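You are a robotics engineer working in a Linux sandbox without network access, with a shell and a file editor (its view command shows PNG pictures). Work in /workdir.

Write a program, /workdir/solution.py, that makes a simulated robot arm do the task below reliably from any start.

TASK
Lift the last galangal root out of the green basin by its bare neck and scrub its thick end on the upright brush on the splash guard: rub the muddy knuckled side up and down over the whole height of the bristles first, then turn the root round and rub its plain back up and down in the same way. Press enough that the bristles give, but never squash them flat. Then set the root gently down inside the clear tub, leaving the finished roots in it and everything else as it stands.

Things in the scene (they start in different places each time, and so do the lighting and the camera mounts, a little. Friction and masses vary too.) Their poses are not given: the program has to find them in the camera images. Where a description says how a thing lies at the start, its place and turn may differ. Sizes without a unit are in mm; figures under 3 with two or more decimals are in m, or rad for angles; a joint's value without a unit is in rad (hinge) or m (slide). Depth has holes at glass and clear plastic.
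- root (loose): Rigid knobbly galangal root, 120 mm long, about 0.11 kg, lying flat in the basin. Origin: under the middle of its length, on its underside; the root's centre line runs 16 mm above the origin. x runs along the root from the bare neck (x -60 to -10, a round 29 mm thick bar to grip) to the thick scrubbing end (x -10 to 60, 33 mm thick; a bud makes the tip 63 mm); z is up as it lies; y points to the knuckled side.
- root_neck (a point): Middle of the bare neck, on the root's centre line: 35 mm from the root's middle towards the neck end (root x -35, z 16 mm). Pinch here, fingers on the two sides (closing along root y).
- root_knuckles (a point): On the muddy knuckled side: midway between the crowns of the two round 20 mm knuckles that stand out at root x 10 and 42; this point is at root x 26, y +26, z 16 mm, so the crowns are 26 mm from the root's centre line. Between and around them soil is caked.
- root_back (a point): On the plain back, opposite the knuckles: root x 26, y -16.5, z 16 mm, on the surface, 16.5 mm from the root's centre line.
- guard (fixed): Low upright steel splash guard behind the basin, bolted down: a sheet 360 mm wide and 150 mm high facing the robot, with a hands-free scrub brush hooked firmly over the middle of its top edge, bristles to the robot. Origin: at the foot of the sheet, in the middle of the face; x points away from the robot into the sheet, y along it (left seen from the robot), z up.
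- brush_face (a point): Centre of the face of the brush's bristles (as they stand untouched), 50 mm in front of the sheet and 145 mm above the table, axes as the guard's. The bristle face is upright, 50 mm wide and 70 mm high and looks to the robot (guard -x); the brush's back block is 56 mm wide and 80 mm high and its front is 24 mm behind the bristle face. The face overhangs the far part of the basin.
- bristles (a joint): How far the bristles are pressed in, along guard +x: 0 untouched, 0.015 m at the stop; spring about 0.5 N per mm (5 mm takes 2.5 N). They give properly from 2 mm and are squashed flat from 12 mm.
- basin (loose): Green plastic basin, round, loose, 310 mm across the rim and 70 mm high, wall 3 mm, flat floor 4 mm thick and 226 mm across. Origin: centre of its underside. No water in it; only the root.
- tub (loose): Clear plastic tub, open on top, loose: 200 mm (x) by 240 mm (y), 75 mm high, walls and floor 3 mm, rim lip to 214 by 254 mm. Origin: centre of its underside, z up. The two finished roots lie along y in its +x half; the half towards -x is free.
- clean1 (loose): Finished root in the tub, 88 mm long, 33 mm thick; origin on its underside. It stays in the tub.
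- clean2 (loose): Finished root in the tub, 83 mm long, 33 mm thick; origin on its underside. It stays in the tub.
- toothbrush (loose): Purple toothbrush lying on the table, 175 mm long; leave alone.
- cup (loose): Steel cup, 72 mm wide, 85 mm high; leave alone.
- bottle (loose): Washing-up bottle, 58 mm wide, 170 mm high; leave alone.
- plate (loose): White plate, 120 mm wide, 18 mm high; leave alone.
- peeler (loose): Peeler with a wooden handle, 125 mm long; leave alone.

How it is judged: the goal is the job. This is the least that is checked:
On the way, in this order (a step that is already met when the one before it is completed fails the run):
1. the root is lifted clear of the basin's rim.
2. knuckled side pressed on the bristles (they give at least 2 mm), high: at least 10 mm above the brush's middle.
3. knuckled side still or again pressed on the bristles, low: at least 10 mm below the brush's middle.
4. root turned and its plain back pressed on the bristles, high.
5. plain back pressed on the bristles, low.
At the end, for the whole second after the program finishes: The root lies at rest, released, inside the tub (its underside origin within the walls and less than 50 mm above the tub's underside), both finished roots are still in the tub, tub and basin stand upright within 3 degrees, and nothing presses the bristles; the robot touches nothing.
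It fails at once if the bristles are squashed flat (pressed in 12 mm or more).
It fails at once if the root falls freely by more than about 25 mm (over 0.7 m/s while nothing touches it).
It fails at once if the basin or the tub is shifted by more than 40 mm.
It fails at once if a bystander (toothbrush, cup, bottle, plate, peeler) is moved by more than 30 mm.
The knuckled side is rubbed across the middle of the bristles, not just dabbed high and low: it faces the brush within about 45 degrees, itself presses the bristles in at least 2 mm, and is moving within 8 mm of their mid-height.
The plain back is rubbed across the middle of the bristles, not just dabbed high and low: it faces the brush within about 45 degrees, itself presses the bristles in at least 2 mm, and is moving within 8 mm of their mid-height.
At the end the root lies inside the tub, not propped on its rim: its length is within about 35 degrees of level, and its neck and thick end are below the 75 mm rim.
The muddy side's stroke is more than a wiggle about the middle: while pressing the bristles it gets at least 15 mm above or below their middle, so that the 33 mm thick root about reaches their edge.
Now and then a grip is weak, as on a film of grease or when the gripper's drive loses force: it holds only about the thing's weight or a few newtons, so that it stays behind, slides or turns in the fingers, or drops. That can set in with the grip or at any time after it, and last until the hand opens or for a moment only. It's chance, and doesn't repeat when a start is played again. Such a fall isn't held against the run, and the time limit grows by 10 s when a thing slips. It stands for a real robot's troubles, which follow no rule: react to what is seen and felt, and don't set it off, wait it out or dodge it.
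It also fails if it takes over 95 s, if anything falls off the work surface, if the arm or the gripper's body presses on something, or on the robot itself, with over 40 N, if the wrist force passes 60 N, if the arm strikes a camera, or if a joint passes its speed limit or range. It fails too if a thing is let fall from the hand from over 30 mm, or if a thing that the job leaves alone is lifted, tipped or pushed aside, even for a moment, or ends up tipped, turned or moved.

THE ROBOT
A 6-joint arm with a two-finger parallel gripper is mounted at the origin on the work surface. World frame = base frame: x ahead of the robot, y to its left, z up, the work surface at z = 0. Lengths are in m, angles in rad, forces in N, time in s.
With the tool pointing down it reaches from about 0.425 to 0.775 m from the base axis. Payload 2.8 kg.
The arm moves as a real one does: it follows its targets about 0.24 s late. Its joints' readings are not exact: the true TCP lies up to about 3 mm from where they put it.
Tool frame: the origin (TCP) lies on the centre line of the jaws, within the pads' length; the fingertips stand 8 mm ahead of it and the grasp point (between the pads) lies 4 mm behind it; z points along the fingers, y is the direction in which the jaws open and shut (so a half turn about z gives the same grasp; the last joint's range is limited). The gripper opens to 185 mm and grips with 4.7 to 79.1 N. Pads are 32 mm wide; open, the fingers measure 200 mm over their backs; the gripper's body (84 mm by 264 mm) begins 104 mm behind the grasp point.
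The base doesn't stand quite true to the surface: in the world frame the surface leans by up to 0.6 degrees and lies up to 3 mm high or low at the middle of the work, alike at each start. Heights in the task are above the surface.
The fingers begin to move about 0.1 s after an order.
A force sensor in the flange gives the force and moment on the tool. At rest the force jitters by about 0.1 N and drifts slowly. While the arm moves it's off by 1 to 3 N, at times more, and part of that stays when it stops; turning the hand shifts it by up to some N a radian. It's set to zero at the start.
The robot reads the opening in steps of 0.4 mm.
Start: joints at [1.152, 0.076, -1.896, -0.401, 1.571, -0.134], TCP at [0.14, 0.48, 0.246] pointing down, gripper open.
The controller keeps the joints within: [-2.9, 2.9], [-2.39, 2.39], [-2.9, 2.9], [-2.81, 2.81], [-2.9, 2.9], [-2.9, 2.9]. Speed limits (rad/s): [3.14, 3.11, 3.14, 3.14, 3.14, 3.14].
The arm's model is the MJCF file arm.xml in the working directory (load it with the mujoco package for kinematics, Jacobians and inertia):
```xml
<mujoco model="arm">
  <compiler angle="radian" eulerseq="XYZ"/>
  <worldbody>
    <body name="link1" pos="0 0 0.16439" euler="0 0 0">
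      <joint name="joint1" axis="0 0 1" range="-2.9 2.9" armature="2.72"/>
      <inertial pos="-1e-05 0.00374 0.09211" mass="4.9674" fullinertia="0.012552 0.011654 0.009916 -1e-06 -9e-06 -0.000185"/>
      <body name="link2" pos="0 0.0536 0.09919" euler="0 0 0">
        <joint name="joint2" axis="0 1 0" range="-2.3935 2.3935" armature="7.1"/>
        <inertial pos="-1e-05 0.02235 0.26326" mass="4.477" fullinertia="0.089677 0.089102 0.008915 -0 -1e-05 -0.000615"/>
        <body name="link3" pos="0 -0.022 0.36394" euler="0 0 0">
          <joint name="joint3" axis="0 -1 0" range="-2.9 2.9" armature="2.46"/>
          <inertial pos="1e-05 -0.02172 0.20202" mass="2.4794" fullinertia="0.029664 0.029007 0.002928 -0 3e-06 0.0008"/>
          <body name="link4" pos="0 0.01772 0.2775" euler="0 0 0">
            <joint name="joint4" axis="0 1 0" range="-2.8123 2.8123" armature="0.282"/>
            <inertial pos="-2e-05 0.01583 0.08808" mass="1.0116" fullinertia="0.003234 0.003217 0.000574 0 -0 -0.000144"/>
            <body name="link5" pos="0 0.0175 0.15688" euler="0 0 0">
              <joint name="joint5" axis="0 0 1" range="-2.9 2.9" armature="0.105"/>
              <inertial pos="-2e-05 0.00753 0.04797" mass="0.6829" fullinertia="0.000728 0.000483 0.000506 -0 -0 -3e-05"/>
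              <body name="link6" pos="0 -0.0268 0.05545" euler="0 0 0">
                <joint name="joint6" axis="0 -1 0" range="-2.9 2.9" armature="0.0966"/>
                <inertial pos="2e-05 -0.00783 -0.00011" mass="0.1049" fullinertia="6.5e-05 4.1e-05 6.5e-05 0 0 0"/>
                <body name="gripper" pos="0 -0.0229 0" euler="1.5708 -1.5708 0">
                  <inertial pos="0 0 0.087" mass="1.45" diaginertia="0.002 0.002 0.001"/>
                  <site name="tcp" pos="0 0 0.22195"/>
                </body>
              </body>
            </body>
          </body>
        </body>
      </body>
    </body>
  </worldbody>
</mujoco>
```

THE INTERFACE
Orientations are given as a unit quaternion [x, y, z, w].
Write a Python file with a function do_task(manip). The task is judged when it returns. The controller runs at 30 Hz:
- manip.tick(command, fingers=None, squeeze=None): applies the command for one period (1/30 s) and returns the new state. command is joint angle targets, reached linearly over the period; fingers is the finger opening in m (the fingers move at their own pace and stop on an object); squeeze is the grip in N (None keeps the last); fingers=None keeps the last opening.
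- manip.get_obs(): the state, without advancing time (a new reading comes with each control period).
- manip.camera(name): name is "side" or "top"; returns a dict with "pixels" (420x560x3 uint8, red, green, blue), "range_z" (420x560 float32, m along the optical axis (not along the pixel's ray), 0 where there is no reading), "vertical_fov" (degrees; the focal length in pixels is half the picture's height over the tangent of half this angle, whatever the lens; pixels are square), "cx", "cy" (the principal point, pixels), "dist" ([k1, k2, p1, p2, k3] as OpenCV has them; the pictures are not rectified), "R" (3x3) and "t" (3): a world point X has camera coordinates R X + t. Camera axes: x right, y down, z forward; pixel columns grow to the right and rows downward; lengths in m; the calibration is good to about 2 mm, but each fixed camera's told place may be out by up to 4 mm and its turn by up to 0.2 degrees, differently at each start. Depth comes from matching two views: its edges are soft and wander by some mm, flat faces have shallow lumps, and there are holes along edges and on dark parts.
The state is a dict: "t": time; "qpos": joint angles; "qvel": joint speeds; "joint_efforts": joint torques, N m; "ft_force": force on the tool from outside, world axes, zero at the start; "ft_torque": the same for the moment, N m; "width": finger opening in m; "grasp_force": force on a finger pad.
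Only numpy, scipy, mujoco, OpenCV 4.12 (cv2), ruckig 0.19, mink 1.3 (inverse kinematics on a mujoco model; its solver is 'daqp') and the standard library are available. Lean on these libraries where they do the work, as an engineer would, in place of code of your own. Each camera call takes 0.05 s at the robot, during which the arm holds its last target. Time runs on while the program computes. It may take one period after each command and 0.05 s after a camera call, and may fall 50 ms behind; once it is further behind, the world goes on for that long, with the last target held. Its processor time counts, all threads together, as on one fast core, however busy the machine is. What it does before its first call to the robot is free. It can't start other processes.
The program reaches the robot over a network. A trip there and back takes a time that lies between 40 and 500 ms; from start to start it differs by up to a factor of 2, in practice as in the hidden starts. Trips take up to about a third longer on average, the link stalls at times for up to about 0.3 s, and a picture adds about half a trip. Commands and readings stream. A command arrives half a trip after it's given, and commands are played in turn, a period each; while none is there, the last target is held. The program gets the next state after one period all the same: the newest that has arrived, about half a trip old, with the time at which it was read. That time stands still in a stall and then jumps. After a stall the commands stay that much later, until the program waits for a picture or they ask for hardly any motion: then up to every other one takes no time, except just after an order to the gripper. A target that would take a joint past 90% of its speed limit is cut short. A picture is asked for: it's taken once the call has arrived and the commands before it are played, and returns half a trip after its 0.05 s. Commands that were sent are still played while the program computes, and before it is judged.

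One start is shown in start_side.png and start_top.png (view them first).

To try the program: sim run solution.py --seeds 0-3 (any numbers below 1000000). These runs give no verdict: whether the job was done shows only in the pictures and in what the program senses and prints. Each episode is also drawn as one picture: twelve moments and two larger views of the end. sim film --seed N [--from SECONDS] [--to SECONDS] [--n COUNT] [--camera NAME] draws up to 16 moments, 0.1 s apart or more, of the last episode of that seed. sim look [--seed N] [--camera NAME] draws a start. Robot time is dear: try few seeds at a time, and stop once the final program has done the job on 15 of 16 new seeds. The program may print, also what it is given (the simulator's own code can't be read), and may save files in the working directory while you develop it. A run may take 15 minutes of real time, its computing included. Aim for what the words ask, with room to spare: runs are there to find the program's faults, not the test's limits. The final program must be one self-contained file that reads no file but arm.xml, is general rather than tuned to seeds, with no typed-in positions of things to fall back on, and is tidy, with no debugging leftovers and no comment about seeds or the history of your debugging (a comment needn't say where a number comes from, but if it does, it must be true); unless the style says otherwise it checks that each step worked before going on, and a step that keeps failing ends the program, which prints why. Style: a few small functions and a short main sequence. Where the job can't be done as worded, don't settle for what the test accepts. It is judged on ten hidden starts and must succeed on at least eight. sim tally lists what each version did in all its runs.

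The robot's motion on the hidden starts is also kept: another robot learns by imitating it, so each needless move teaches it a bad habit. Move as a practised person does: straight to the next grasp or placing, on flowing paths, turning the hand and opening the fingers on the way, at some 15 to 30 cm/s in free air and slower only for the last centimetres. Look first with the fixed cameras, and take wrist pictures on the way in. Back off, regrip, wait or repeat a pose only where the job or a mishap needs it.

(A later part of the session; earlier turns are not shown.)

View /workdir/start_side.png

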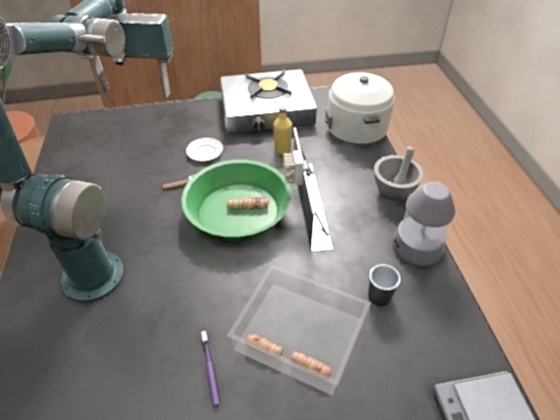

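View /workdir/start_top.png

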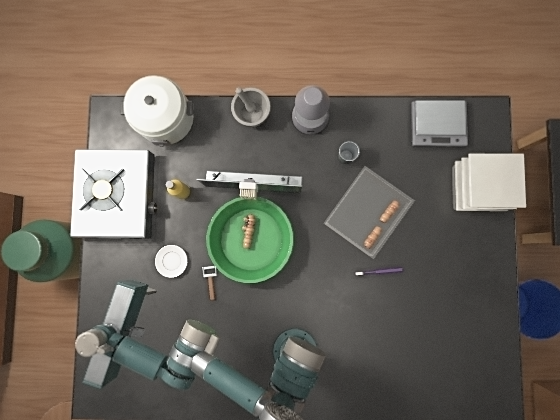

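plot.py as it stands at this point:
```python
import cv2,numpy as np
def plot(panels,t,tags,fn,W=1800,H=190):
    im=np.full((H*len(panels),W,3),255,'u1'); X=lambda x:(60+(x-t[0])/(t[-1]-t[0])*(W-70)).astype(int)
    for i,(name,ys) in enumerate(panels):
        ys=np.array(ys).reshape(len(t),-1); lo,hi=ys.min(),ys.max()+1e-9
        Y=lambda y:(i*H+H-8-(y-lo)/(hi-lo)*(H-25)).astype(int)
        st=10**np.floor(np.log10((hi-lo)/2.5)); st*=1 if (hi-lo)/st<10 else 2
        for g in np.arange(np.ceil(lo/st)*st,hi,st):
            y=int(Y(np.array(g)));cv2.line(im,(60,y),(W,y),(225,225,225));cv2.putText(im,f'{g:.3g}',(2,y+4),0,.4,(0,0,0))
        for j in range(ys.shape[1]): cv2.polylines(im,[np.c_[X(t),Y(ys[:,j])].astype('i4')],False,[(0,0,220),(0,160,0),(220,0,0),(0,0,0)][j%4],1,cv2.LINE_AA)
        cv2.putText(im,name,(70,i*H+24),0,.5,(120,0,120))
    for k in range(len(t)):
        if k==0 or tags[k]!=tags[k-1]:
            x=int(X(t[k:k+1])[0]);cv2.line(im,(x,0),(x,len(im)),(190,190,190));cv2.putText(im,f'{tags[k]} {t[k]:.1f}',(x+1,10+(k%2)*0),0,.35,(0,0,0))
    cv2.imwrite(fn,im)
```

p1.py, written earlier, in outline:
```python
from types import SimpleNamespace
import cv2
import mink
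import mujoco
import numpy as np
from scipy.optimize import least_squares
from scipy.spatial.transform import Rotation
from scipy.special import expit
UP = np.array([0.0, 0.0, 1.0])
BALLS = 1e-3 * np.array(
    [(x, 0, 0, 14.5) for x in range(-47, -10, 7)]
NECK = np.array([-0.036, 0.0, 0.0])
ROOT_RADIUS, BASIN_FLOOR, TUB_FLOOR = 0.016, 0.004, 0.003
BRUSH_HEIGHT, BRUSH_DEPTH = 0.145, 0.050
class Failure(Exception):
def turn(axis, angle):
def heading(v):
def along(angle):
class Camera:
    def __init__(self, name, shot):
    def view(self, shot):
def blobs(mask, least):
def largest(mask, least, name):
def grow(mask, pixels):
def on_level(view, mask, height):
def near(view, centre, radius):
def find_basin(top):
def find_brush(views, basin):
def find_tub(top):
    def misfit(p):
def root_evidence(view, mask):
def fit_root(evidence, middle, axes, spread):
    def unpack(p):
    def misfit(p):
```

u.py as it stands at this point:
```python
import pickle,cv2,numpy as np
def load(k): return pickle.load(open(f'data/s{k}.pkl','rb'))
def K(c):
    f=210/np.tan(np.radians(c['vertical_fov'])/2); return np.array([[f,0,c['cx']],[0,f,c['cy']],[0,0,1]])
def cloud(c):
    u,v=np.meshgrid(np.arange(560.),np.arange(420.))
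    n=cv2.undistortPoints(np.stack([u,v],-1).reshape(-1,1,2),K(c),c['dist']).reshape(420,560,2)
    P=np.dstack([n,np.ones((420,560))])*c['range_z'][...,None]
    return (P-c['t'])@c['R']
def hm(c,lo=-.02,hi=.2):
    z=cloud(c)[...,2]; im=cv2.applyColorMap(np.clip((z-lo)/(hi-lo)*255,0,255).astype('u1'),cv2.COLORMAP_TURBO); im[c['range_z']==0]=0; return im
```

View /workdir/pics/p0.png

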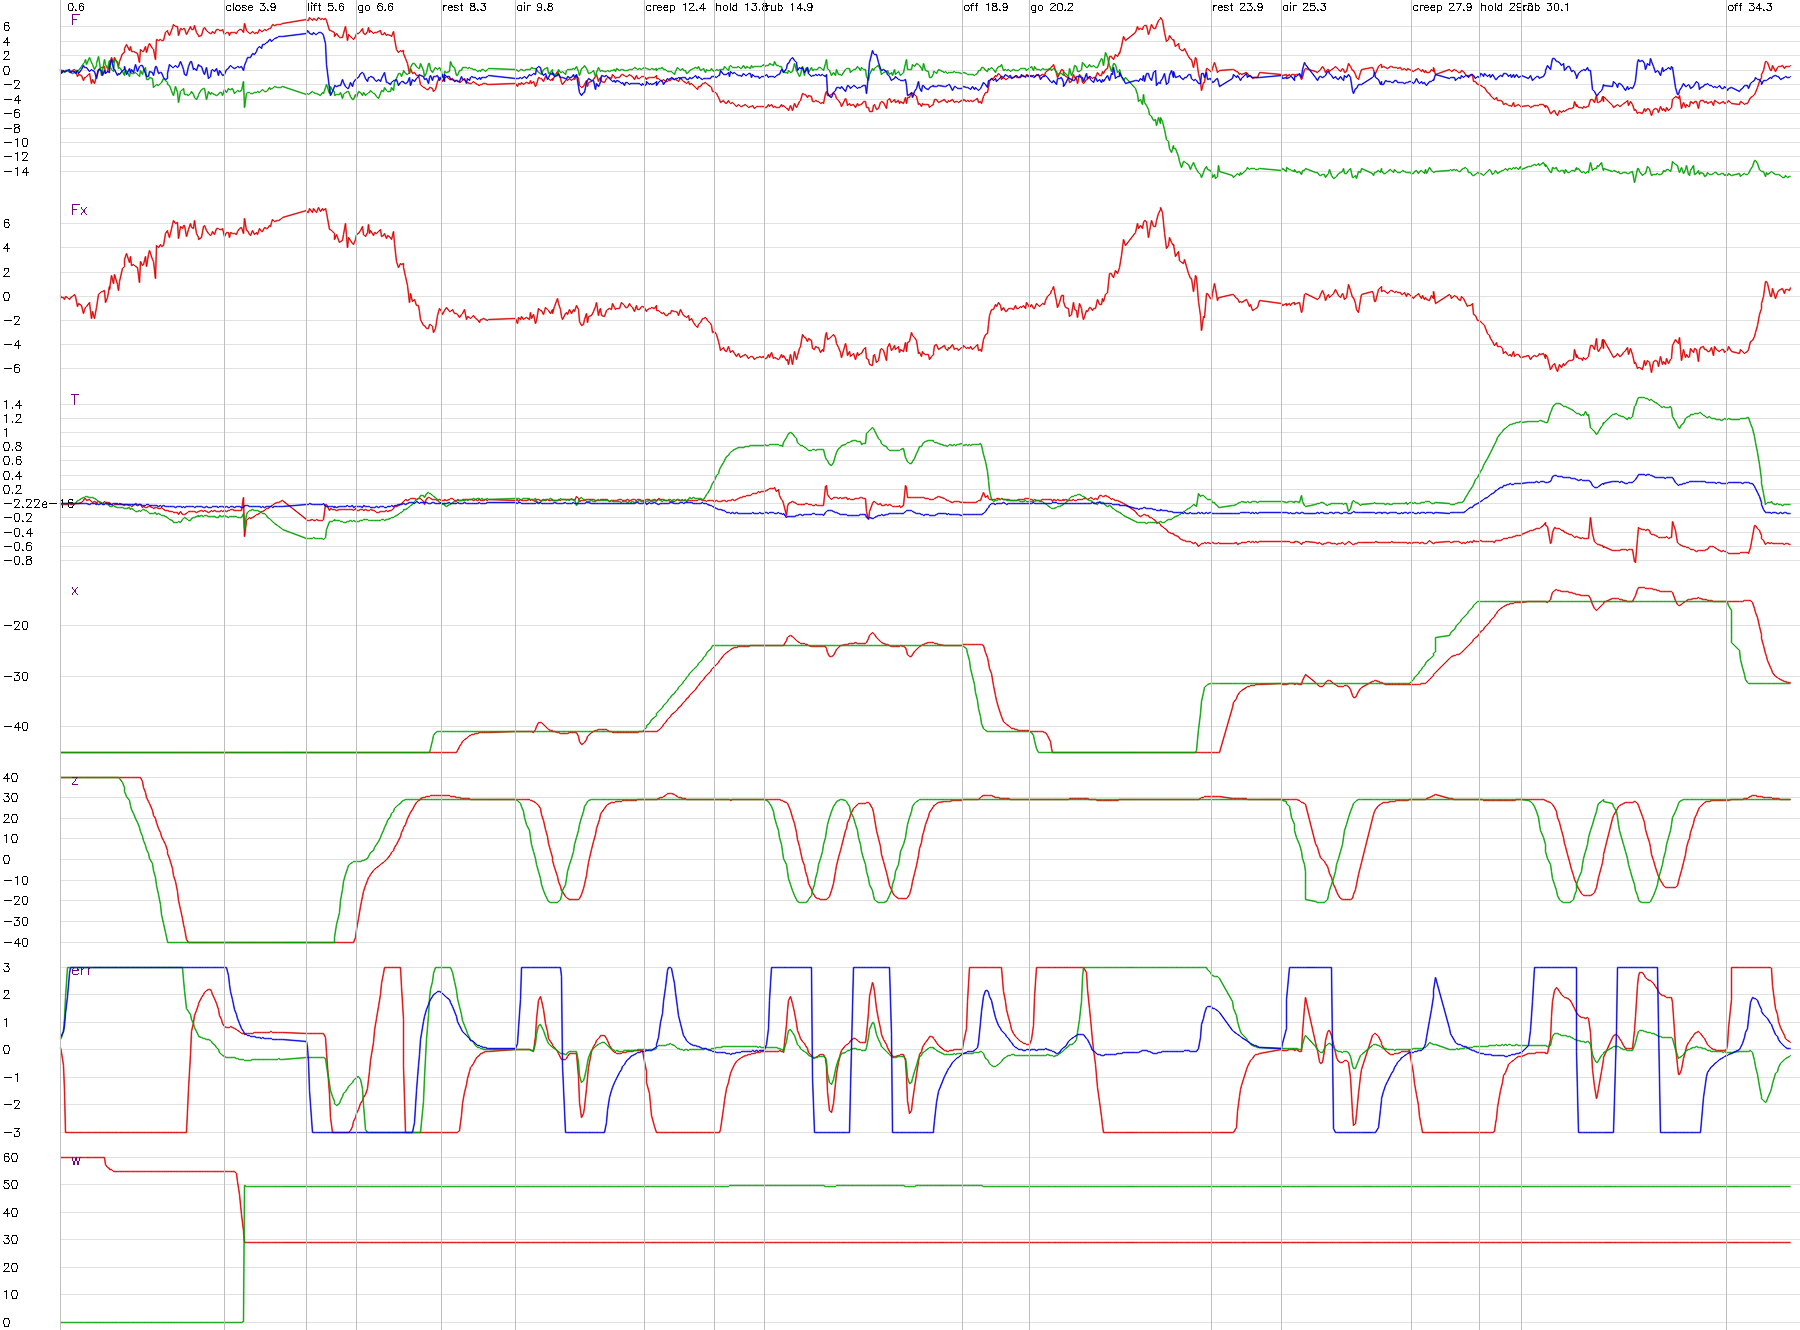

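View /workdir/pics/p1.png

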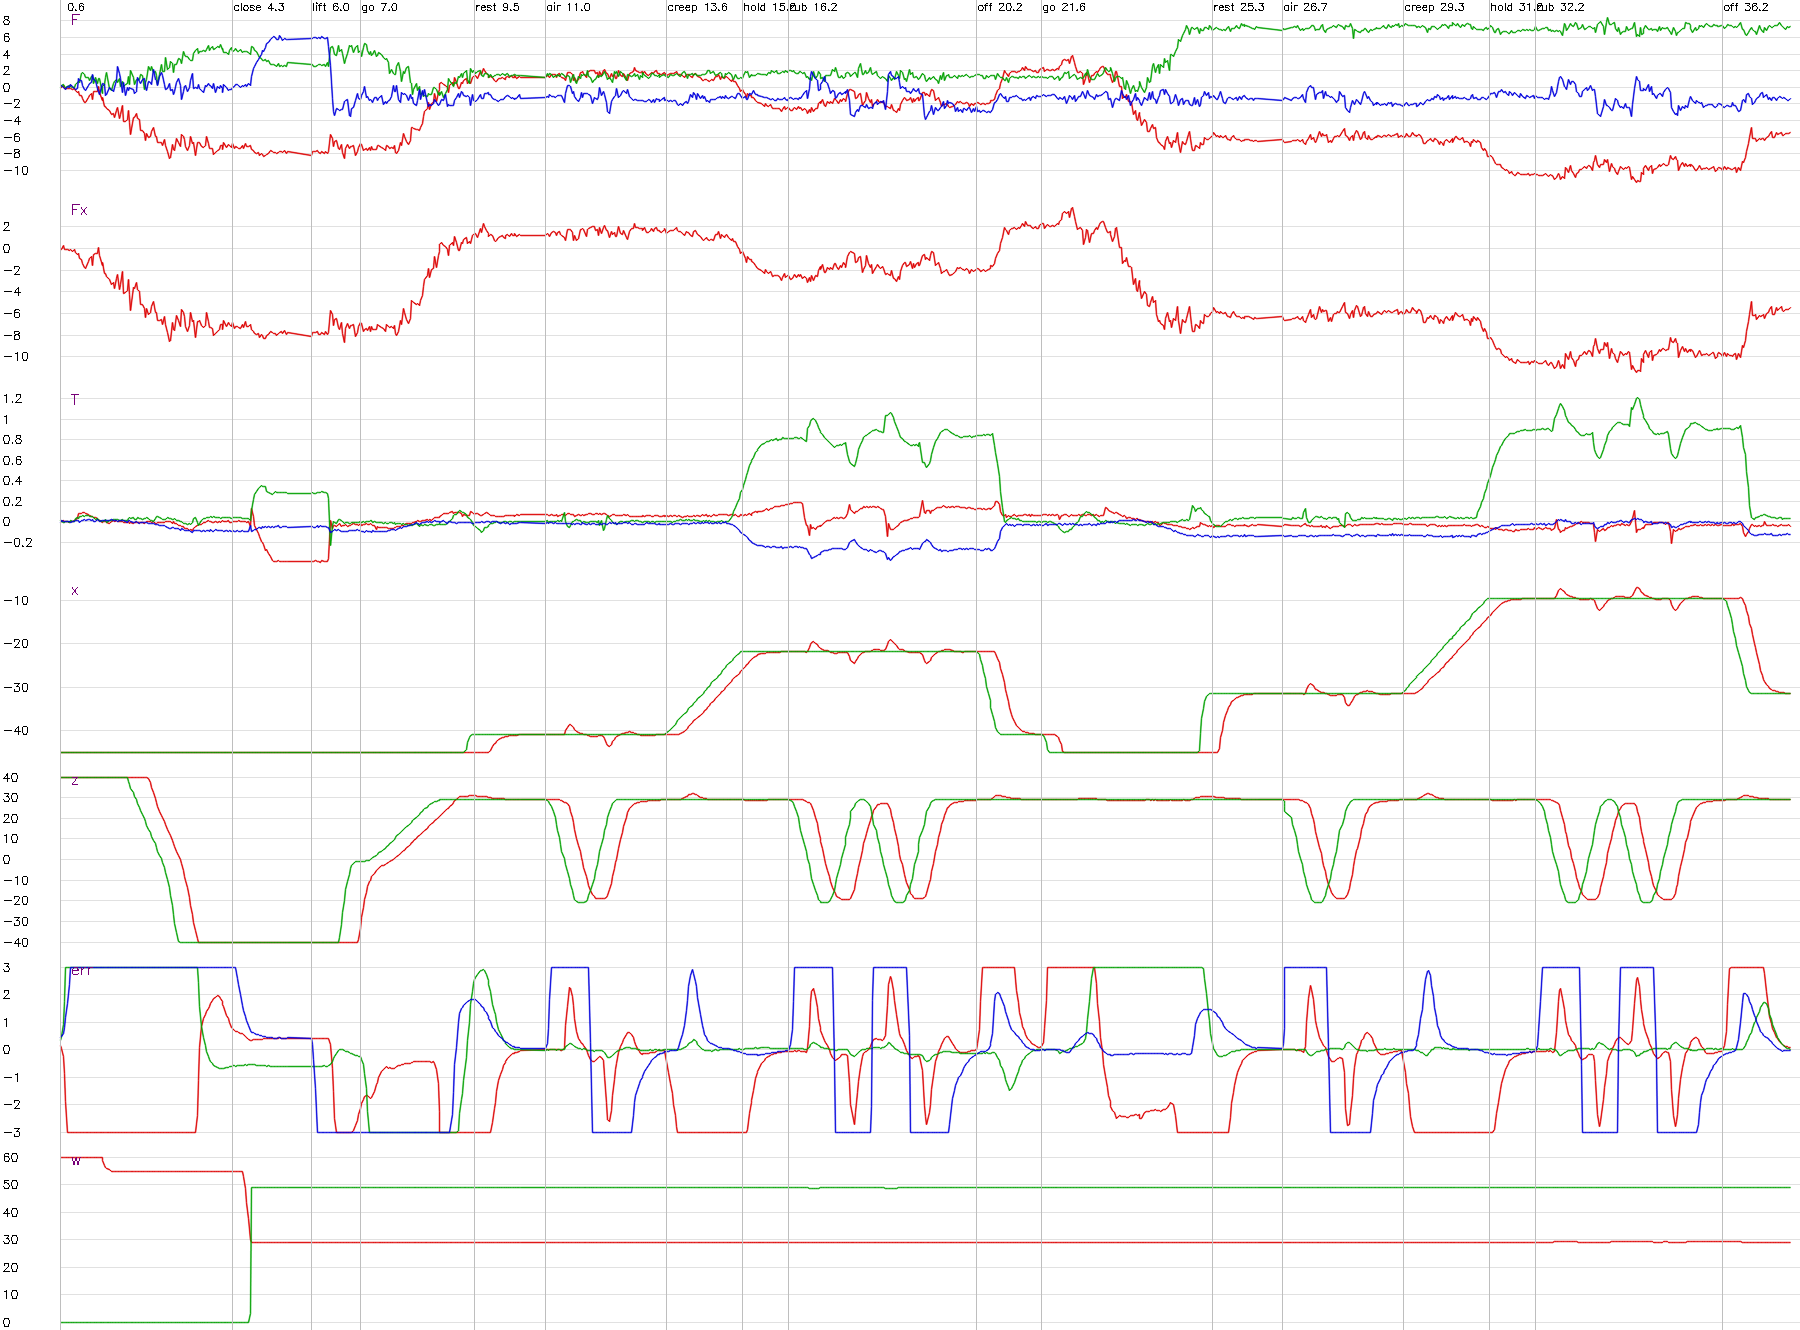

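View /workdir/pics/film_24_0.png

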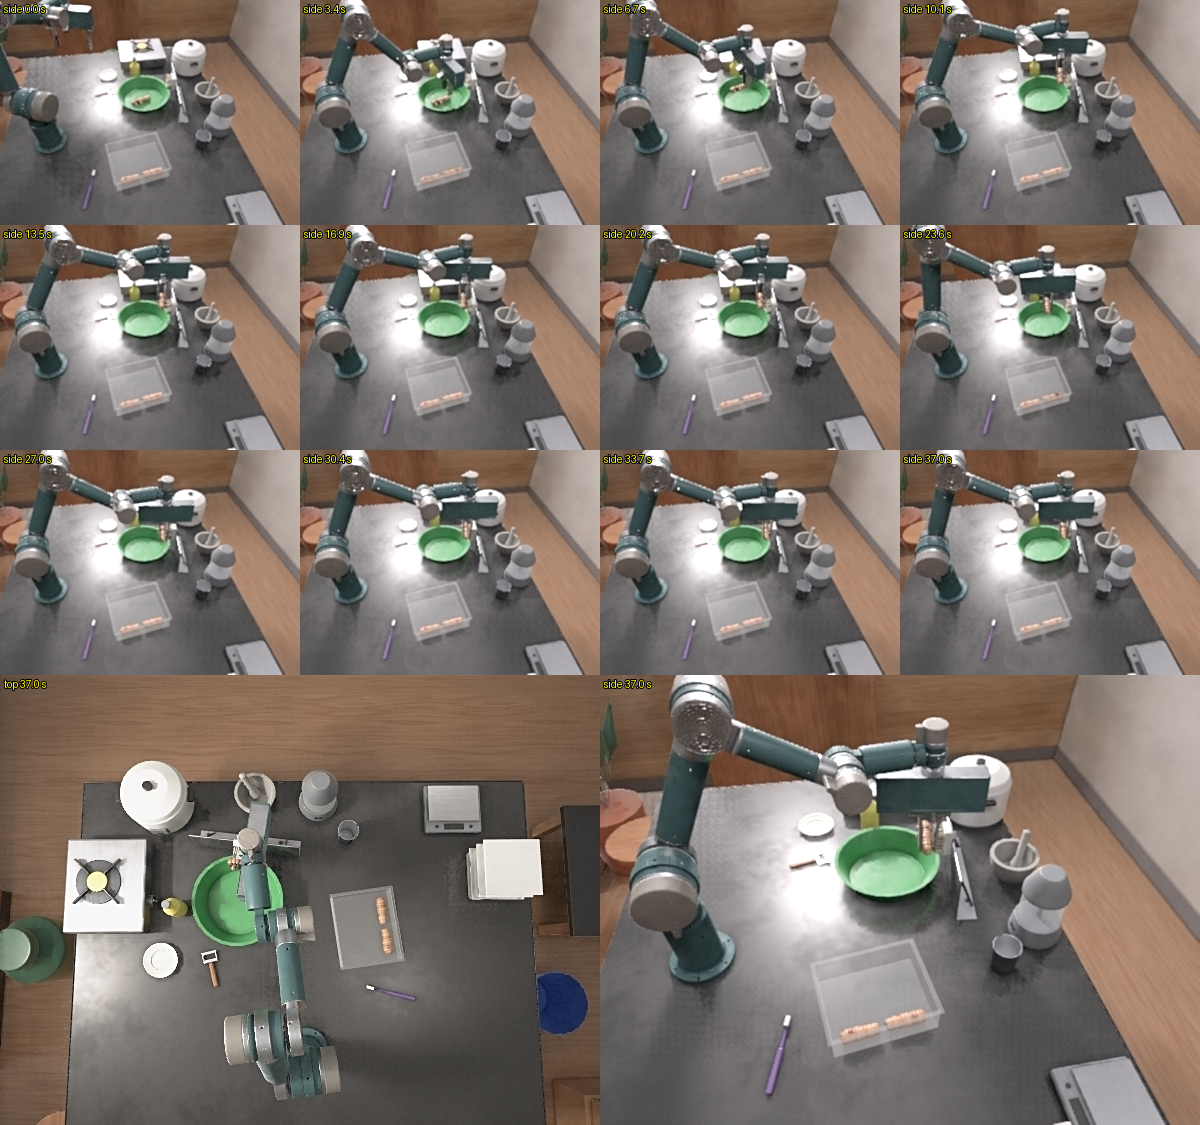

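```bash
cd /workdir; cat > pl2.py <<'E'
import pickle,sys
from plot import *
np.set_printoptions(precision=2,suppress=True,linewidth=200)
rows=[]
for k in (0,1):
    log,br,pics,_=pickle.load(open(f'log{k}.pkl','rb'))
    A=lambda n:np.array([l[n] for l in log])
    t=A('t');at=(A('at')-br.face)@br.axes*1e3;cm=(A('pose')[:,:3]-br.face)@br.axes*1e3;T=A('ft_torque')@br.axes;tag=A('tag')
    for half in (t<21.5,t>21.5):
        m=half&((tag=='creep')|(tag=='hold')); x=at[m,0]; f=(T[m,1]-T[m,1][:8].mean())/.218
        print(np.c_[x,f][12:70:3].T); u=f>.6; p=np.polyfit(x[u],f[u],1); print('k',p[0],'x0',-p[1]/p[0], 'end',x[-1])
    if k==0:
        m=(t>29.5)&(t<34.5)
        plot([('x',np.c_[at[m,0],cm[m,0]]),('z',np.c_[at[m,2],cm[m,2]]),('T',T[m]),('qv',A('qvel')[m,1:4]),('F',(A('ft_force')@br.axes)[m][:,[0,2]])],t[m],tag[m],'pics/p0.png',W=1200)
    rows.append(np.hstack([cv2.resize(p[j]['pixels'][s][...,::-1],None,fx=2.4,fy=2.4,interpolation=cv2.INTER_CUBIC) for p in pics for j,s in((1,np.s_[120:270,190:310]),(2,np.s_[70:220,230:350]))]))
cv2.imwrite('pics/r.png',np.vstack(rows))
E
python pl2.py
```

View /workdir/pics/p0.png

View /workdir/pics/r.png

```text
[[-39.57 -38.36 -37.09 -36.26 -35.18 -34.15 -32.94 -31.79 -30.7  -29.63 -28.43 -27.19 -25.93 -25.01 -24.49 -24.18 -24.07 -23.99 -23.94 -23.92]
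 [  0.06   0.08   0.13   0.13   0.05   0.14   0.24   0.16   0.13   0.49   1.16   1.82   2.49   2.97   3.26   3.48   3.48   3.55   3.58   3.61]]
k 0.5382937559763534 x0 -30.578646264658055 end -23.890584142211647
[[-30.27 -29.17 -29.17 -29.17 -26.22 -25.83 -25.39 -24.49 -23.49 -22.32 -21.19 -20.23 -18.98 -17.8  -16.58 -15.93 -15.58 -15.45 -15.35 -15.34]
 [ -0.02   0.02   0.02   0.02  -0.07  -0.01   0.02   0.36   0.9    1.51   2.05   2.57   3.23   3.9    4.5    4.82   5.06   5.12   5.22   5.21]]
k 0.5295588972617377 x0 -25.128482356875846 end -15.337477321166109
[[-39.84 -38.68 -37.47 -36.54 -35.46 -34.27 -33.28 -31.88 -30.92 -29.81 -28.33 -27.3  -26.05 -24.9  -23.73 -22.86 -22.6  -22.14 -22.02 -21.95]
 [  0.07   0.05   0.02   0.01   0.02   0.03   0.01  -0.01  -0.02  -0.     0.26   0.86   1.45   2.05   2.7    3.07   3.21   3.54   3.63   3.67]]
k 0.5299915511381899 x0 -28.81304113709649 end -21.869815631025304
[[-30.29 -28.88 -27.83 -26.96 -25.99 -24.99 -23.68 -22.31 -21.11 -19.92 -18.72 -17.92 -16.52 -15.2  -14.06 -12.8  -11.81 -10.74 -10.14  -9.87]
 [  0.02   0.05   0.05   0.08   0.02   0.06   0.08  -0.02   0.     0.01   0.     0.01   0.25   0.91   1.56   2.28   2.81   3.28   3.62   3.78]]
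k 0.536616483989354 x0 -16.950929761115063 end -9.58794714220173
```

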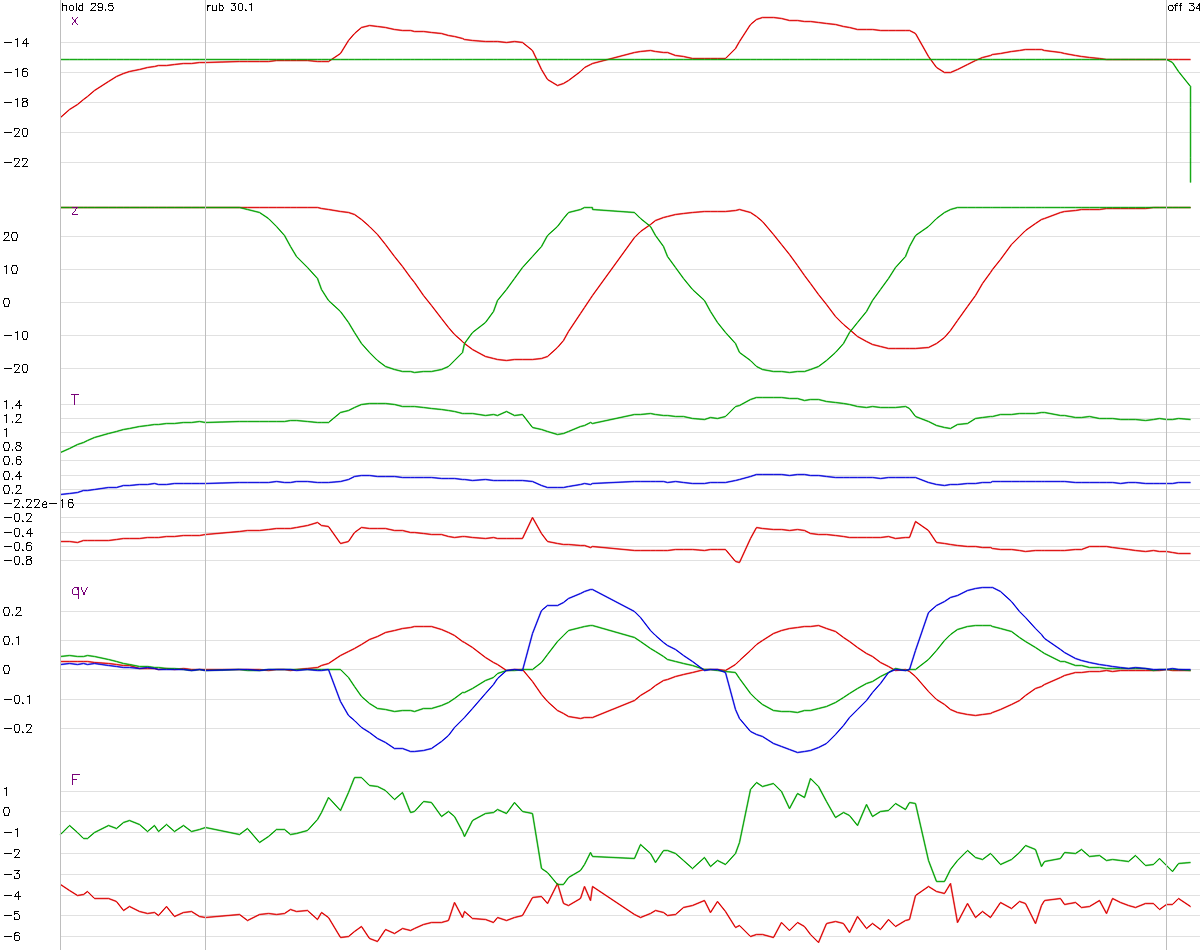

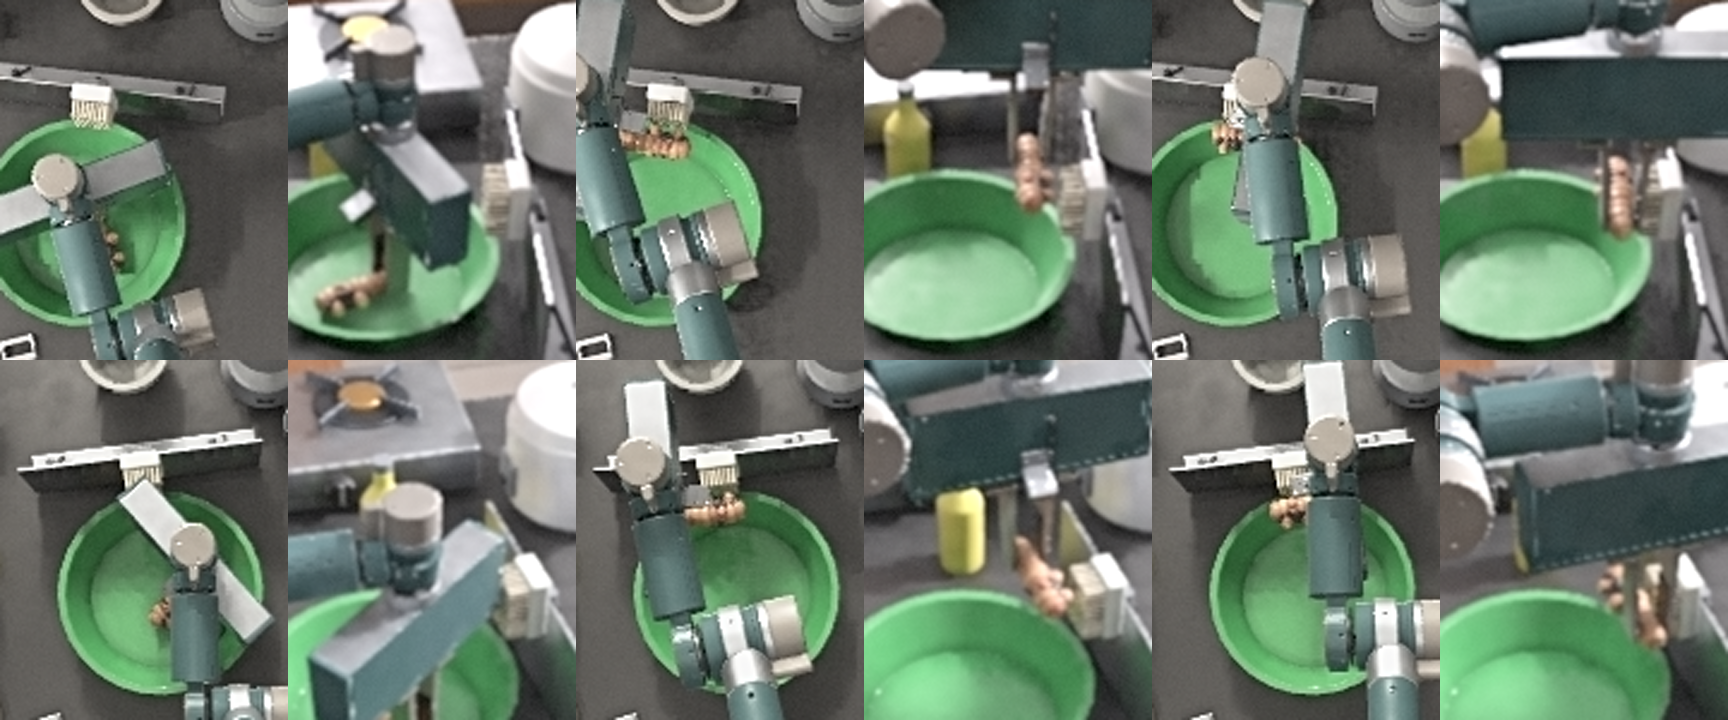

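```bash
cd /workdir; cat > pl2.py <<'E'
import pickle,sys
from plot import *
from p1 import *
np.set_printoptions(precision=2,suppress=True,linewidth=200)
log,br,pics,shots=pickle.load(open(f'log0.pkl','rb'))
A=lambda n:np.array([l[n] for l in log])
t=A('t');at=(A('at')-br.face)@br.axes*1e3;cm=(A('pose')[:,:3]-br.face)@br.axes*1e3;T=A('ft_torque')@br.axes;tag=A('tag')
m=(t>25)&(t<34.5);E=A('joint_efforts')[m];E-=E[0]
plot([('x',np.c_[at[m,0],cm[m,0]]),('z',np.c_[at[m,2],cm[m,2]]),('eff123',E[:,:3]),('eff456',E[:,3:]),('q',A('qpos')[m]-A('qpos')[m][0]),('dt',np.r_[0,np.diff(t)][m])],t[m],tag[m],'pics/p0.png',W=1400)
print(A('qpos')[m][0])
im=np.full((700,1400,3),255,'u1')
for k in(0,1):
  log,br,pics,shots=pickle.load(open(f'log{k}.pkl','rb'))
  cams=[Camera(n,shots[n]) for n in shots]
  for pose,*sh in pics[1:]:
    for c,s,col in zip(cams,sh,((255,0,0),(0,0,255))):
        v=c.view(s);P=(v.points[v.valid]-pose[:3])@turn('ZYX',pose[3:])*1e3
        P=P[(abs(P[:,0])<130)&(abs(P[:,1])<150)&(P[:,2]>20)&(P[:,2]<260)]
        for p in P:
            cv2.circle(im,(int(350+2*p[0]),int(600-2*p[2])),1,col);cv2.circle(im,(int(1050+2*p[1]),int(600-2*p[2])),1,col)
for z in range(0,260,50): cv2.line(im,(0,600-2*z),(1400,600-2*z),(0,150,0))
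for x in range(-150,151,50):
    for o in(350,1050):cv2.line(im,(o+2*x,0),(o+2*x,700),(0,150,0))
cv2.imwrite('pics/r.png',im)
for k in range(3):
    from u import load
    d=load(k);c=Camera('top',d['top'][0]);v=c.view(d['top'][0])
    for b in blobs(v.valid&(v.points[...,2]>.1)&(v.points[...,0]>.3),20):
        P=v.points[b];print(k,P[:,:2].min(0),P[:,:2].max(0),np.percentile(P[:,2],99).round(3))
E
python pl2.py
```

View /workdir/pics/p0.png

View /workdir/pics/r.png

```text
[ 0.13  0.48 -1.64 -0.55  1.57  1.83]
0 [0.75 0.38] [0.98 0.64] 0.204
0 [ 0.51 -0.78] [ 0.7  -0.56] 0.18
0 [ 0.81 -0.11] [0.91 0.01] 0.218
0 [0.64 0.02] [0.73 0.38] 0.189
0 [0.46 0.41] [0.51 0.47] 0.175
0 [0.9  0.19] [0.93 0.21] 0.136
0 [0.52 0.72] [0.55 0.75] 0.11
0 [0.54 0.66] [0.56 0.69] 0.107
0 [0.6  0.72] [0.63 0.74] 0.11
1 [0.75 0.38] [0.97 0.64] 0.204
1 [ 0.51 -0.75] [ 0.7  -0.56] 0.18
1 [ 0.8 -0.1] [0.94 0.02] 0.22
1 [ 0.63 -0.02] [0.72 0.22] 0.188
1 [0.53 0.4 ] [0.57 0.44] 0.172
1 [0.54 0.68] [0.58 0.73] 0.109
1 [0.67 0.23] [0.69 0.33] 0.136
1 [0.9 0.2] [0.93 0.22] 0.136
1 [0.59 0.72] [0.62 0.75] 0.109
2 [0.75 0.38] [0.98 0.64] 0.202
2 [ 0.52 -0.77] [ 0.7  -0.56] 0.18
2 [ 0.81 -0.11] [0.93 0.01] 0.22
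2 [ 0.66 -0.14] [0.74 0.22] 0.189
2 [0.51 0.4 ] [0.55 0.45] 0.171
2 [ 0.52 -0.59] [ 0.7  -0.56] 0.124
2 [0.5  0.72] [0.55 0.77] 0.111
2 [0.91 0.19] [0.93 0.22] 0.135
2 [0.59 0.66] [0.62 0.69] 0.109
2 [0.55 0.69] [0.58 0.73] 0.106
2 [0.56 0.68] [0.59 0.71] 0.108
2 [0.58 0.69] [0.6  0.72] 0.107
2 [0.53 0.64] [0.56 0.68] 0.107
```

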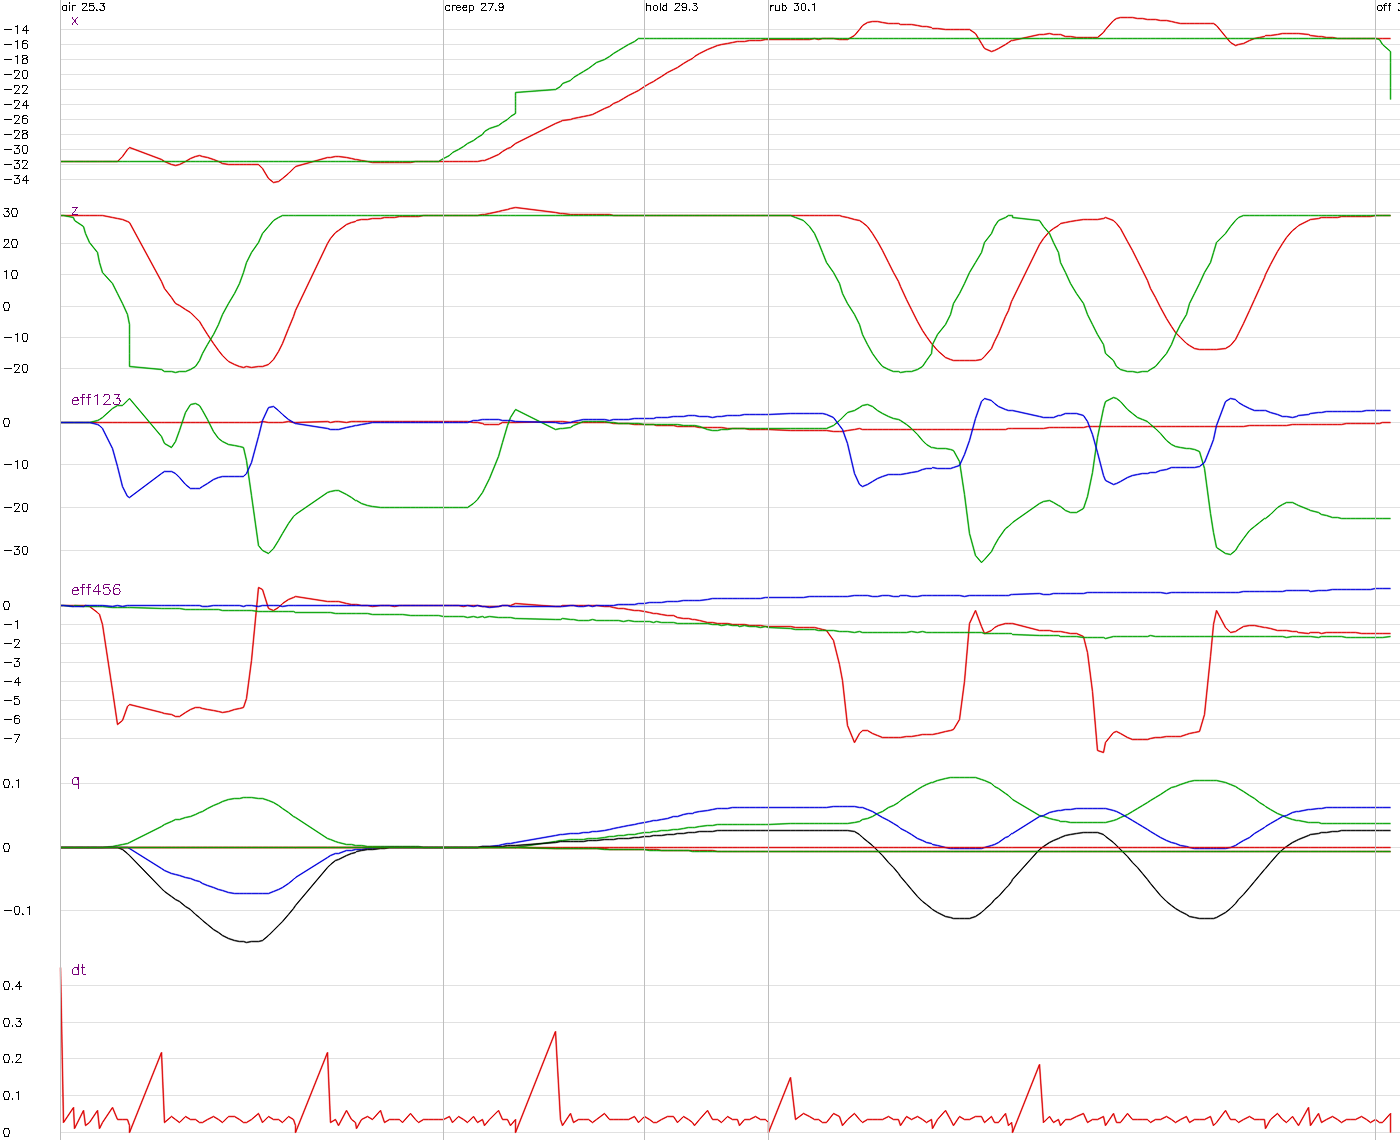

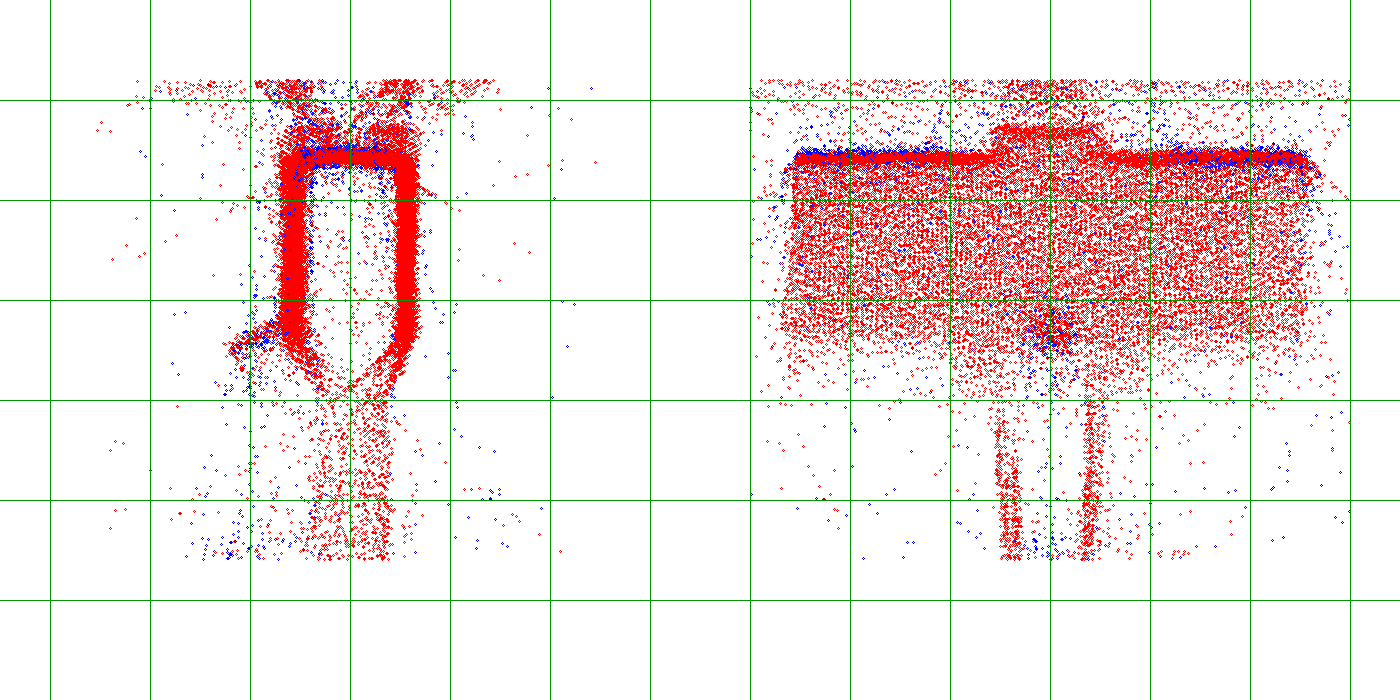

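```bash
cd /workdir; cat > pl3.py <<'E'
import pickle,sys
from p1 import *
m=mujoco.MjModel.from_xml_path('arm.xml');d=mujoco.MjData(m)
im=np.full((800,1800,3),255,'u1')
for k in(0,1):
  log,br,pics,shots=pickle.load(open(f'log{k}.pkl','rb'))
  cams=[Camera(n,shots[n]) for n in shots]
  for pose,*sh in pics[1:]:
    l=[l for l in log if np.allclose(l['pose'],pose) and l['tag']=='rest'][-1]
    d.qpos[:]=l['qpos'];mujoco.mj_forward(m,d);R=d.body('link4').xmat.reshape(3,3);o=d.body('link4').xpos
    for c,s,col in zip(cams,sh,((255,0,0),(0,0,255))):
        v=c.view(s);P=(v.points[v.valid]-o)@R*1e3
        P=P[(abs(P[:,0])<130)&(abs(P[:,1])<140)&(P[:,2]>-80)&(P[:,2]<200)]
        for p in P:
            cv2.circle(im,(int(200+2*p[2]),int(400+2*p[0])),0,col);cv2.circle(im,(int(800+2*p[2]),int(400-2*p[1])),0,col)
            if p[2]<45:cv2.circle(im,(int(1500+2*p[1]),int(400+2*p[0])),0,col)
print(R)
for z in range(0,800,100): cv2.line(im,(0,z),(1800,z),(0,150,0))
for x in range(0,1800,100):cv2.line(im,(x,0),(x,800),(0,150,0))
cv2.imwrite('pics/r.png',im)
cv2.imwrite('pics/r2.png',cv2.resize(np.hstack([p[2]['pixels'][0:200,130:350,::-1] for p in pics[1:]]),None,fx=4,fy=4,interpolation=cv2.INTER_CUBIC))
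E
python pl3.py
```

View /workdir/pics/r.png

View /workdir/pics/r2.png

```text
[[ 1.43365698e-04 -1.41179139e-02  9.99900327e-01]
 [ 2.02422632e-06  9.99900337e-01  1.41179138e-02]
 [-9.99999990e-01 -1.73472348e-18  1.43379987e-04]]
```

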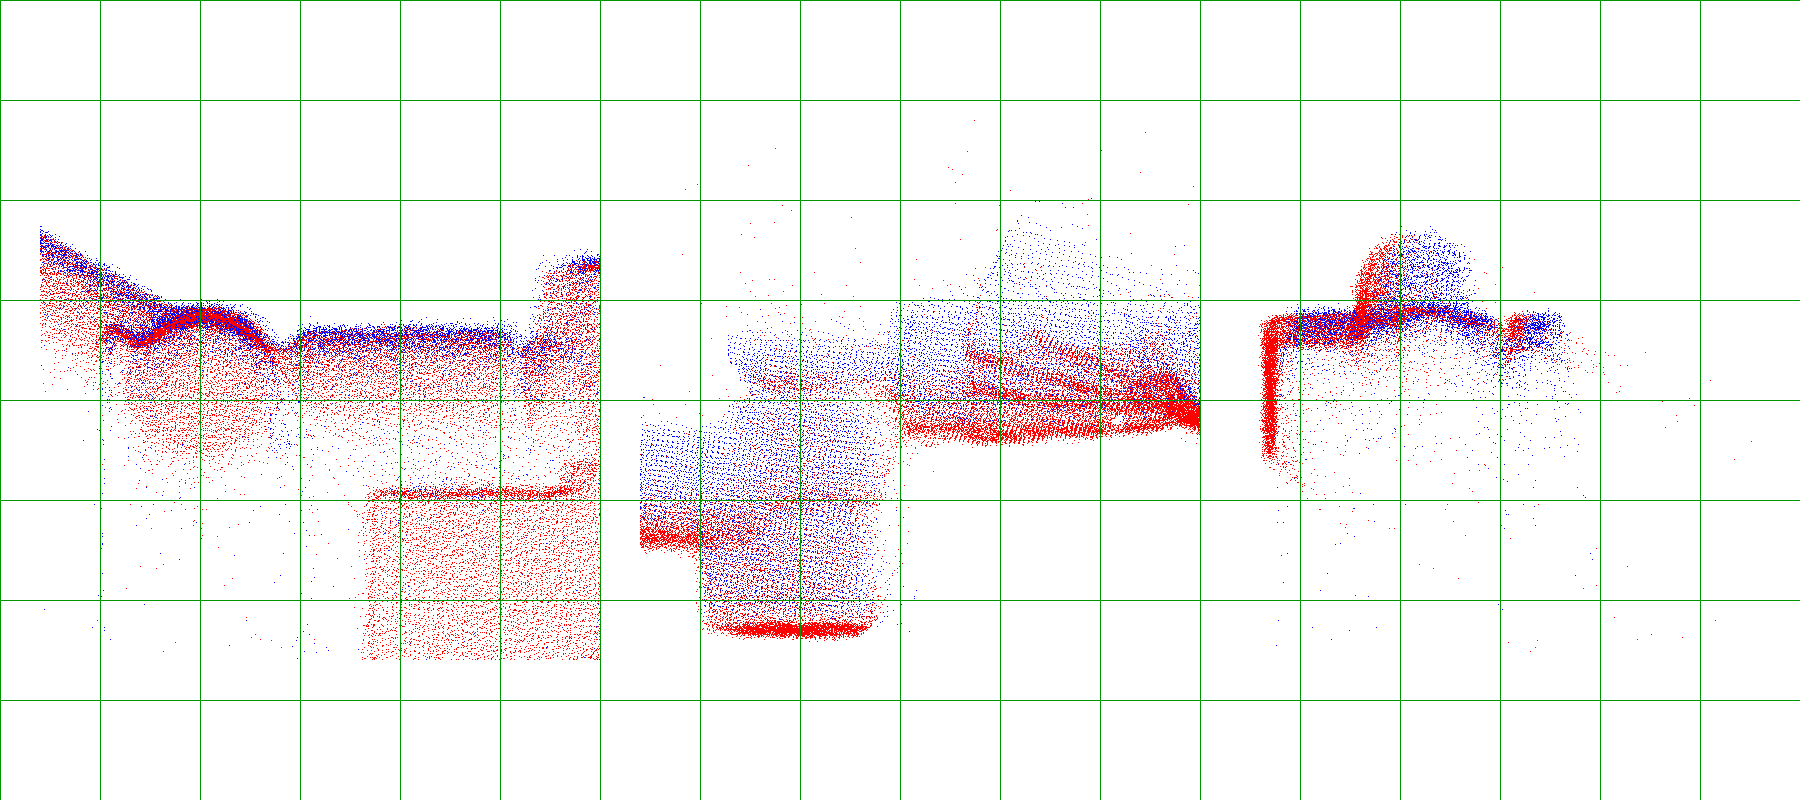

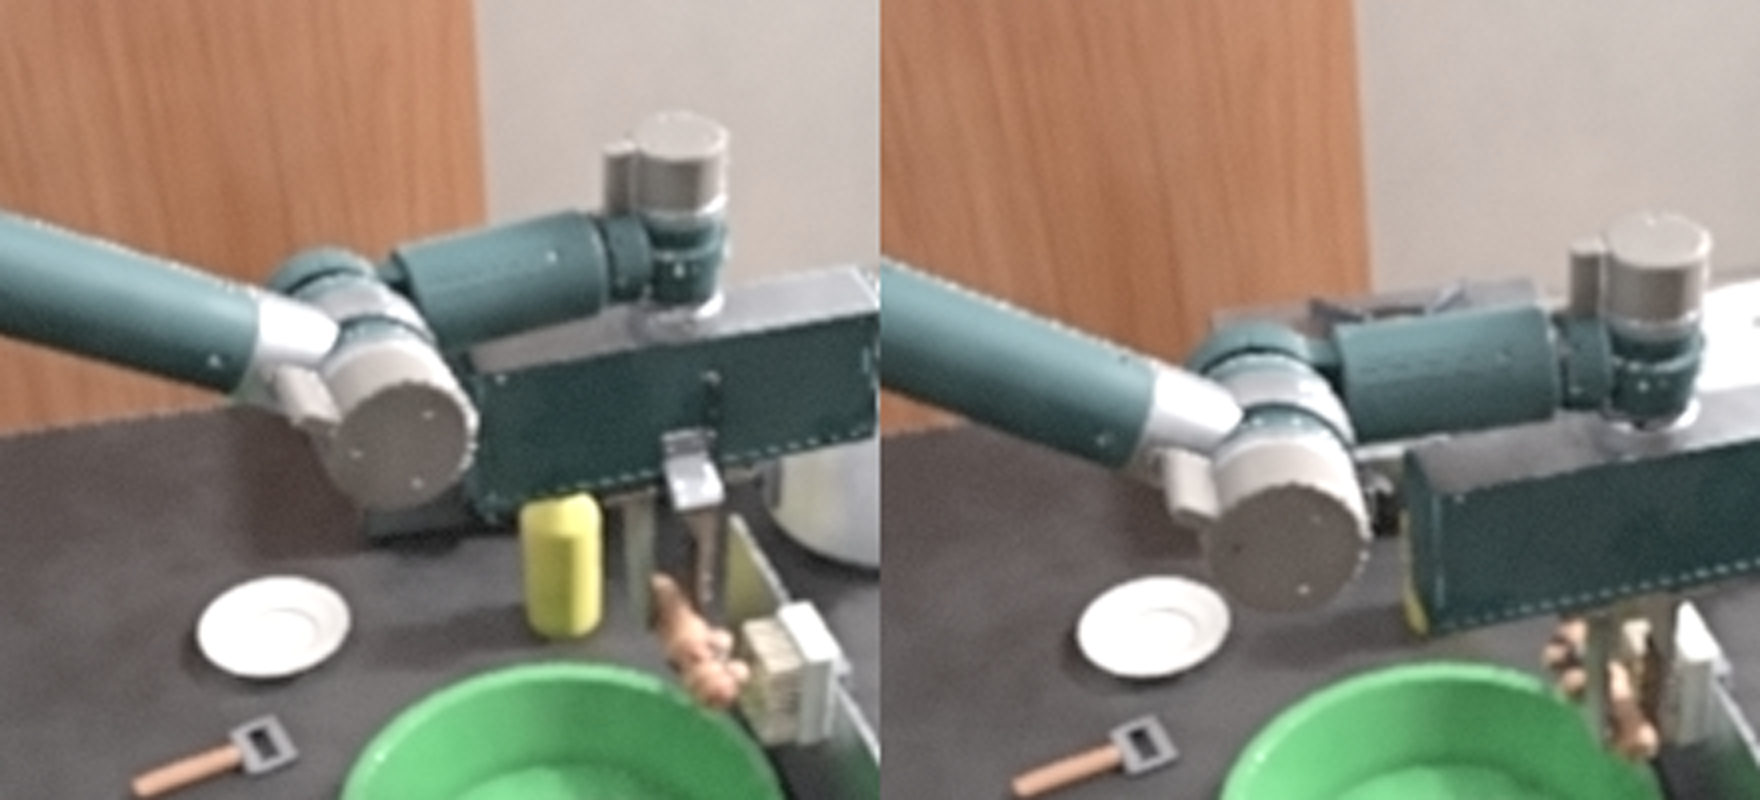

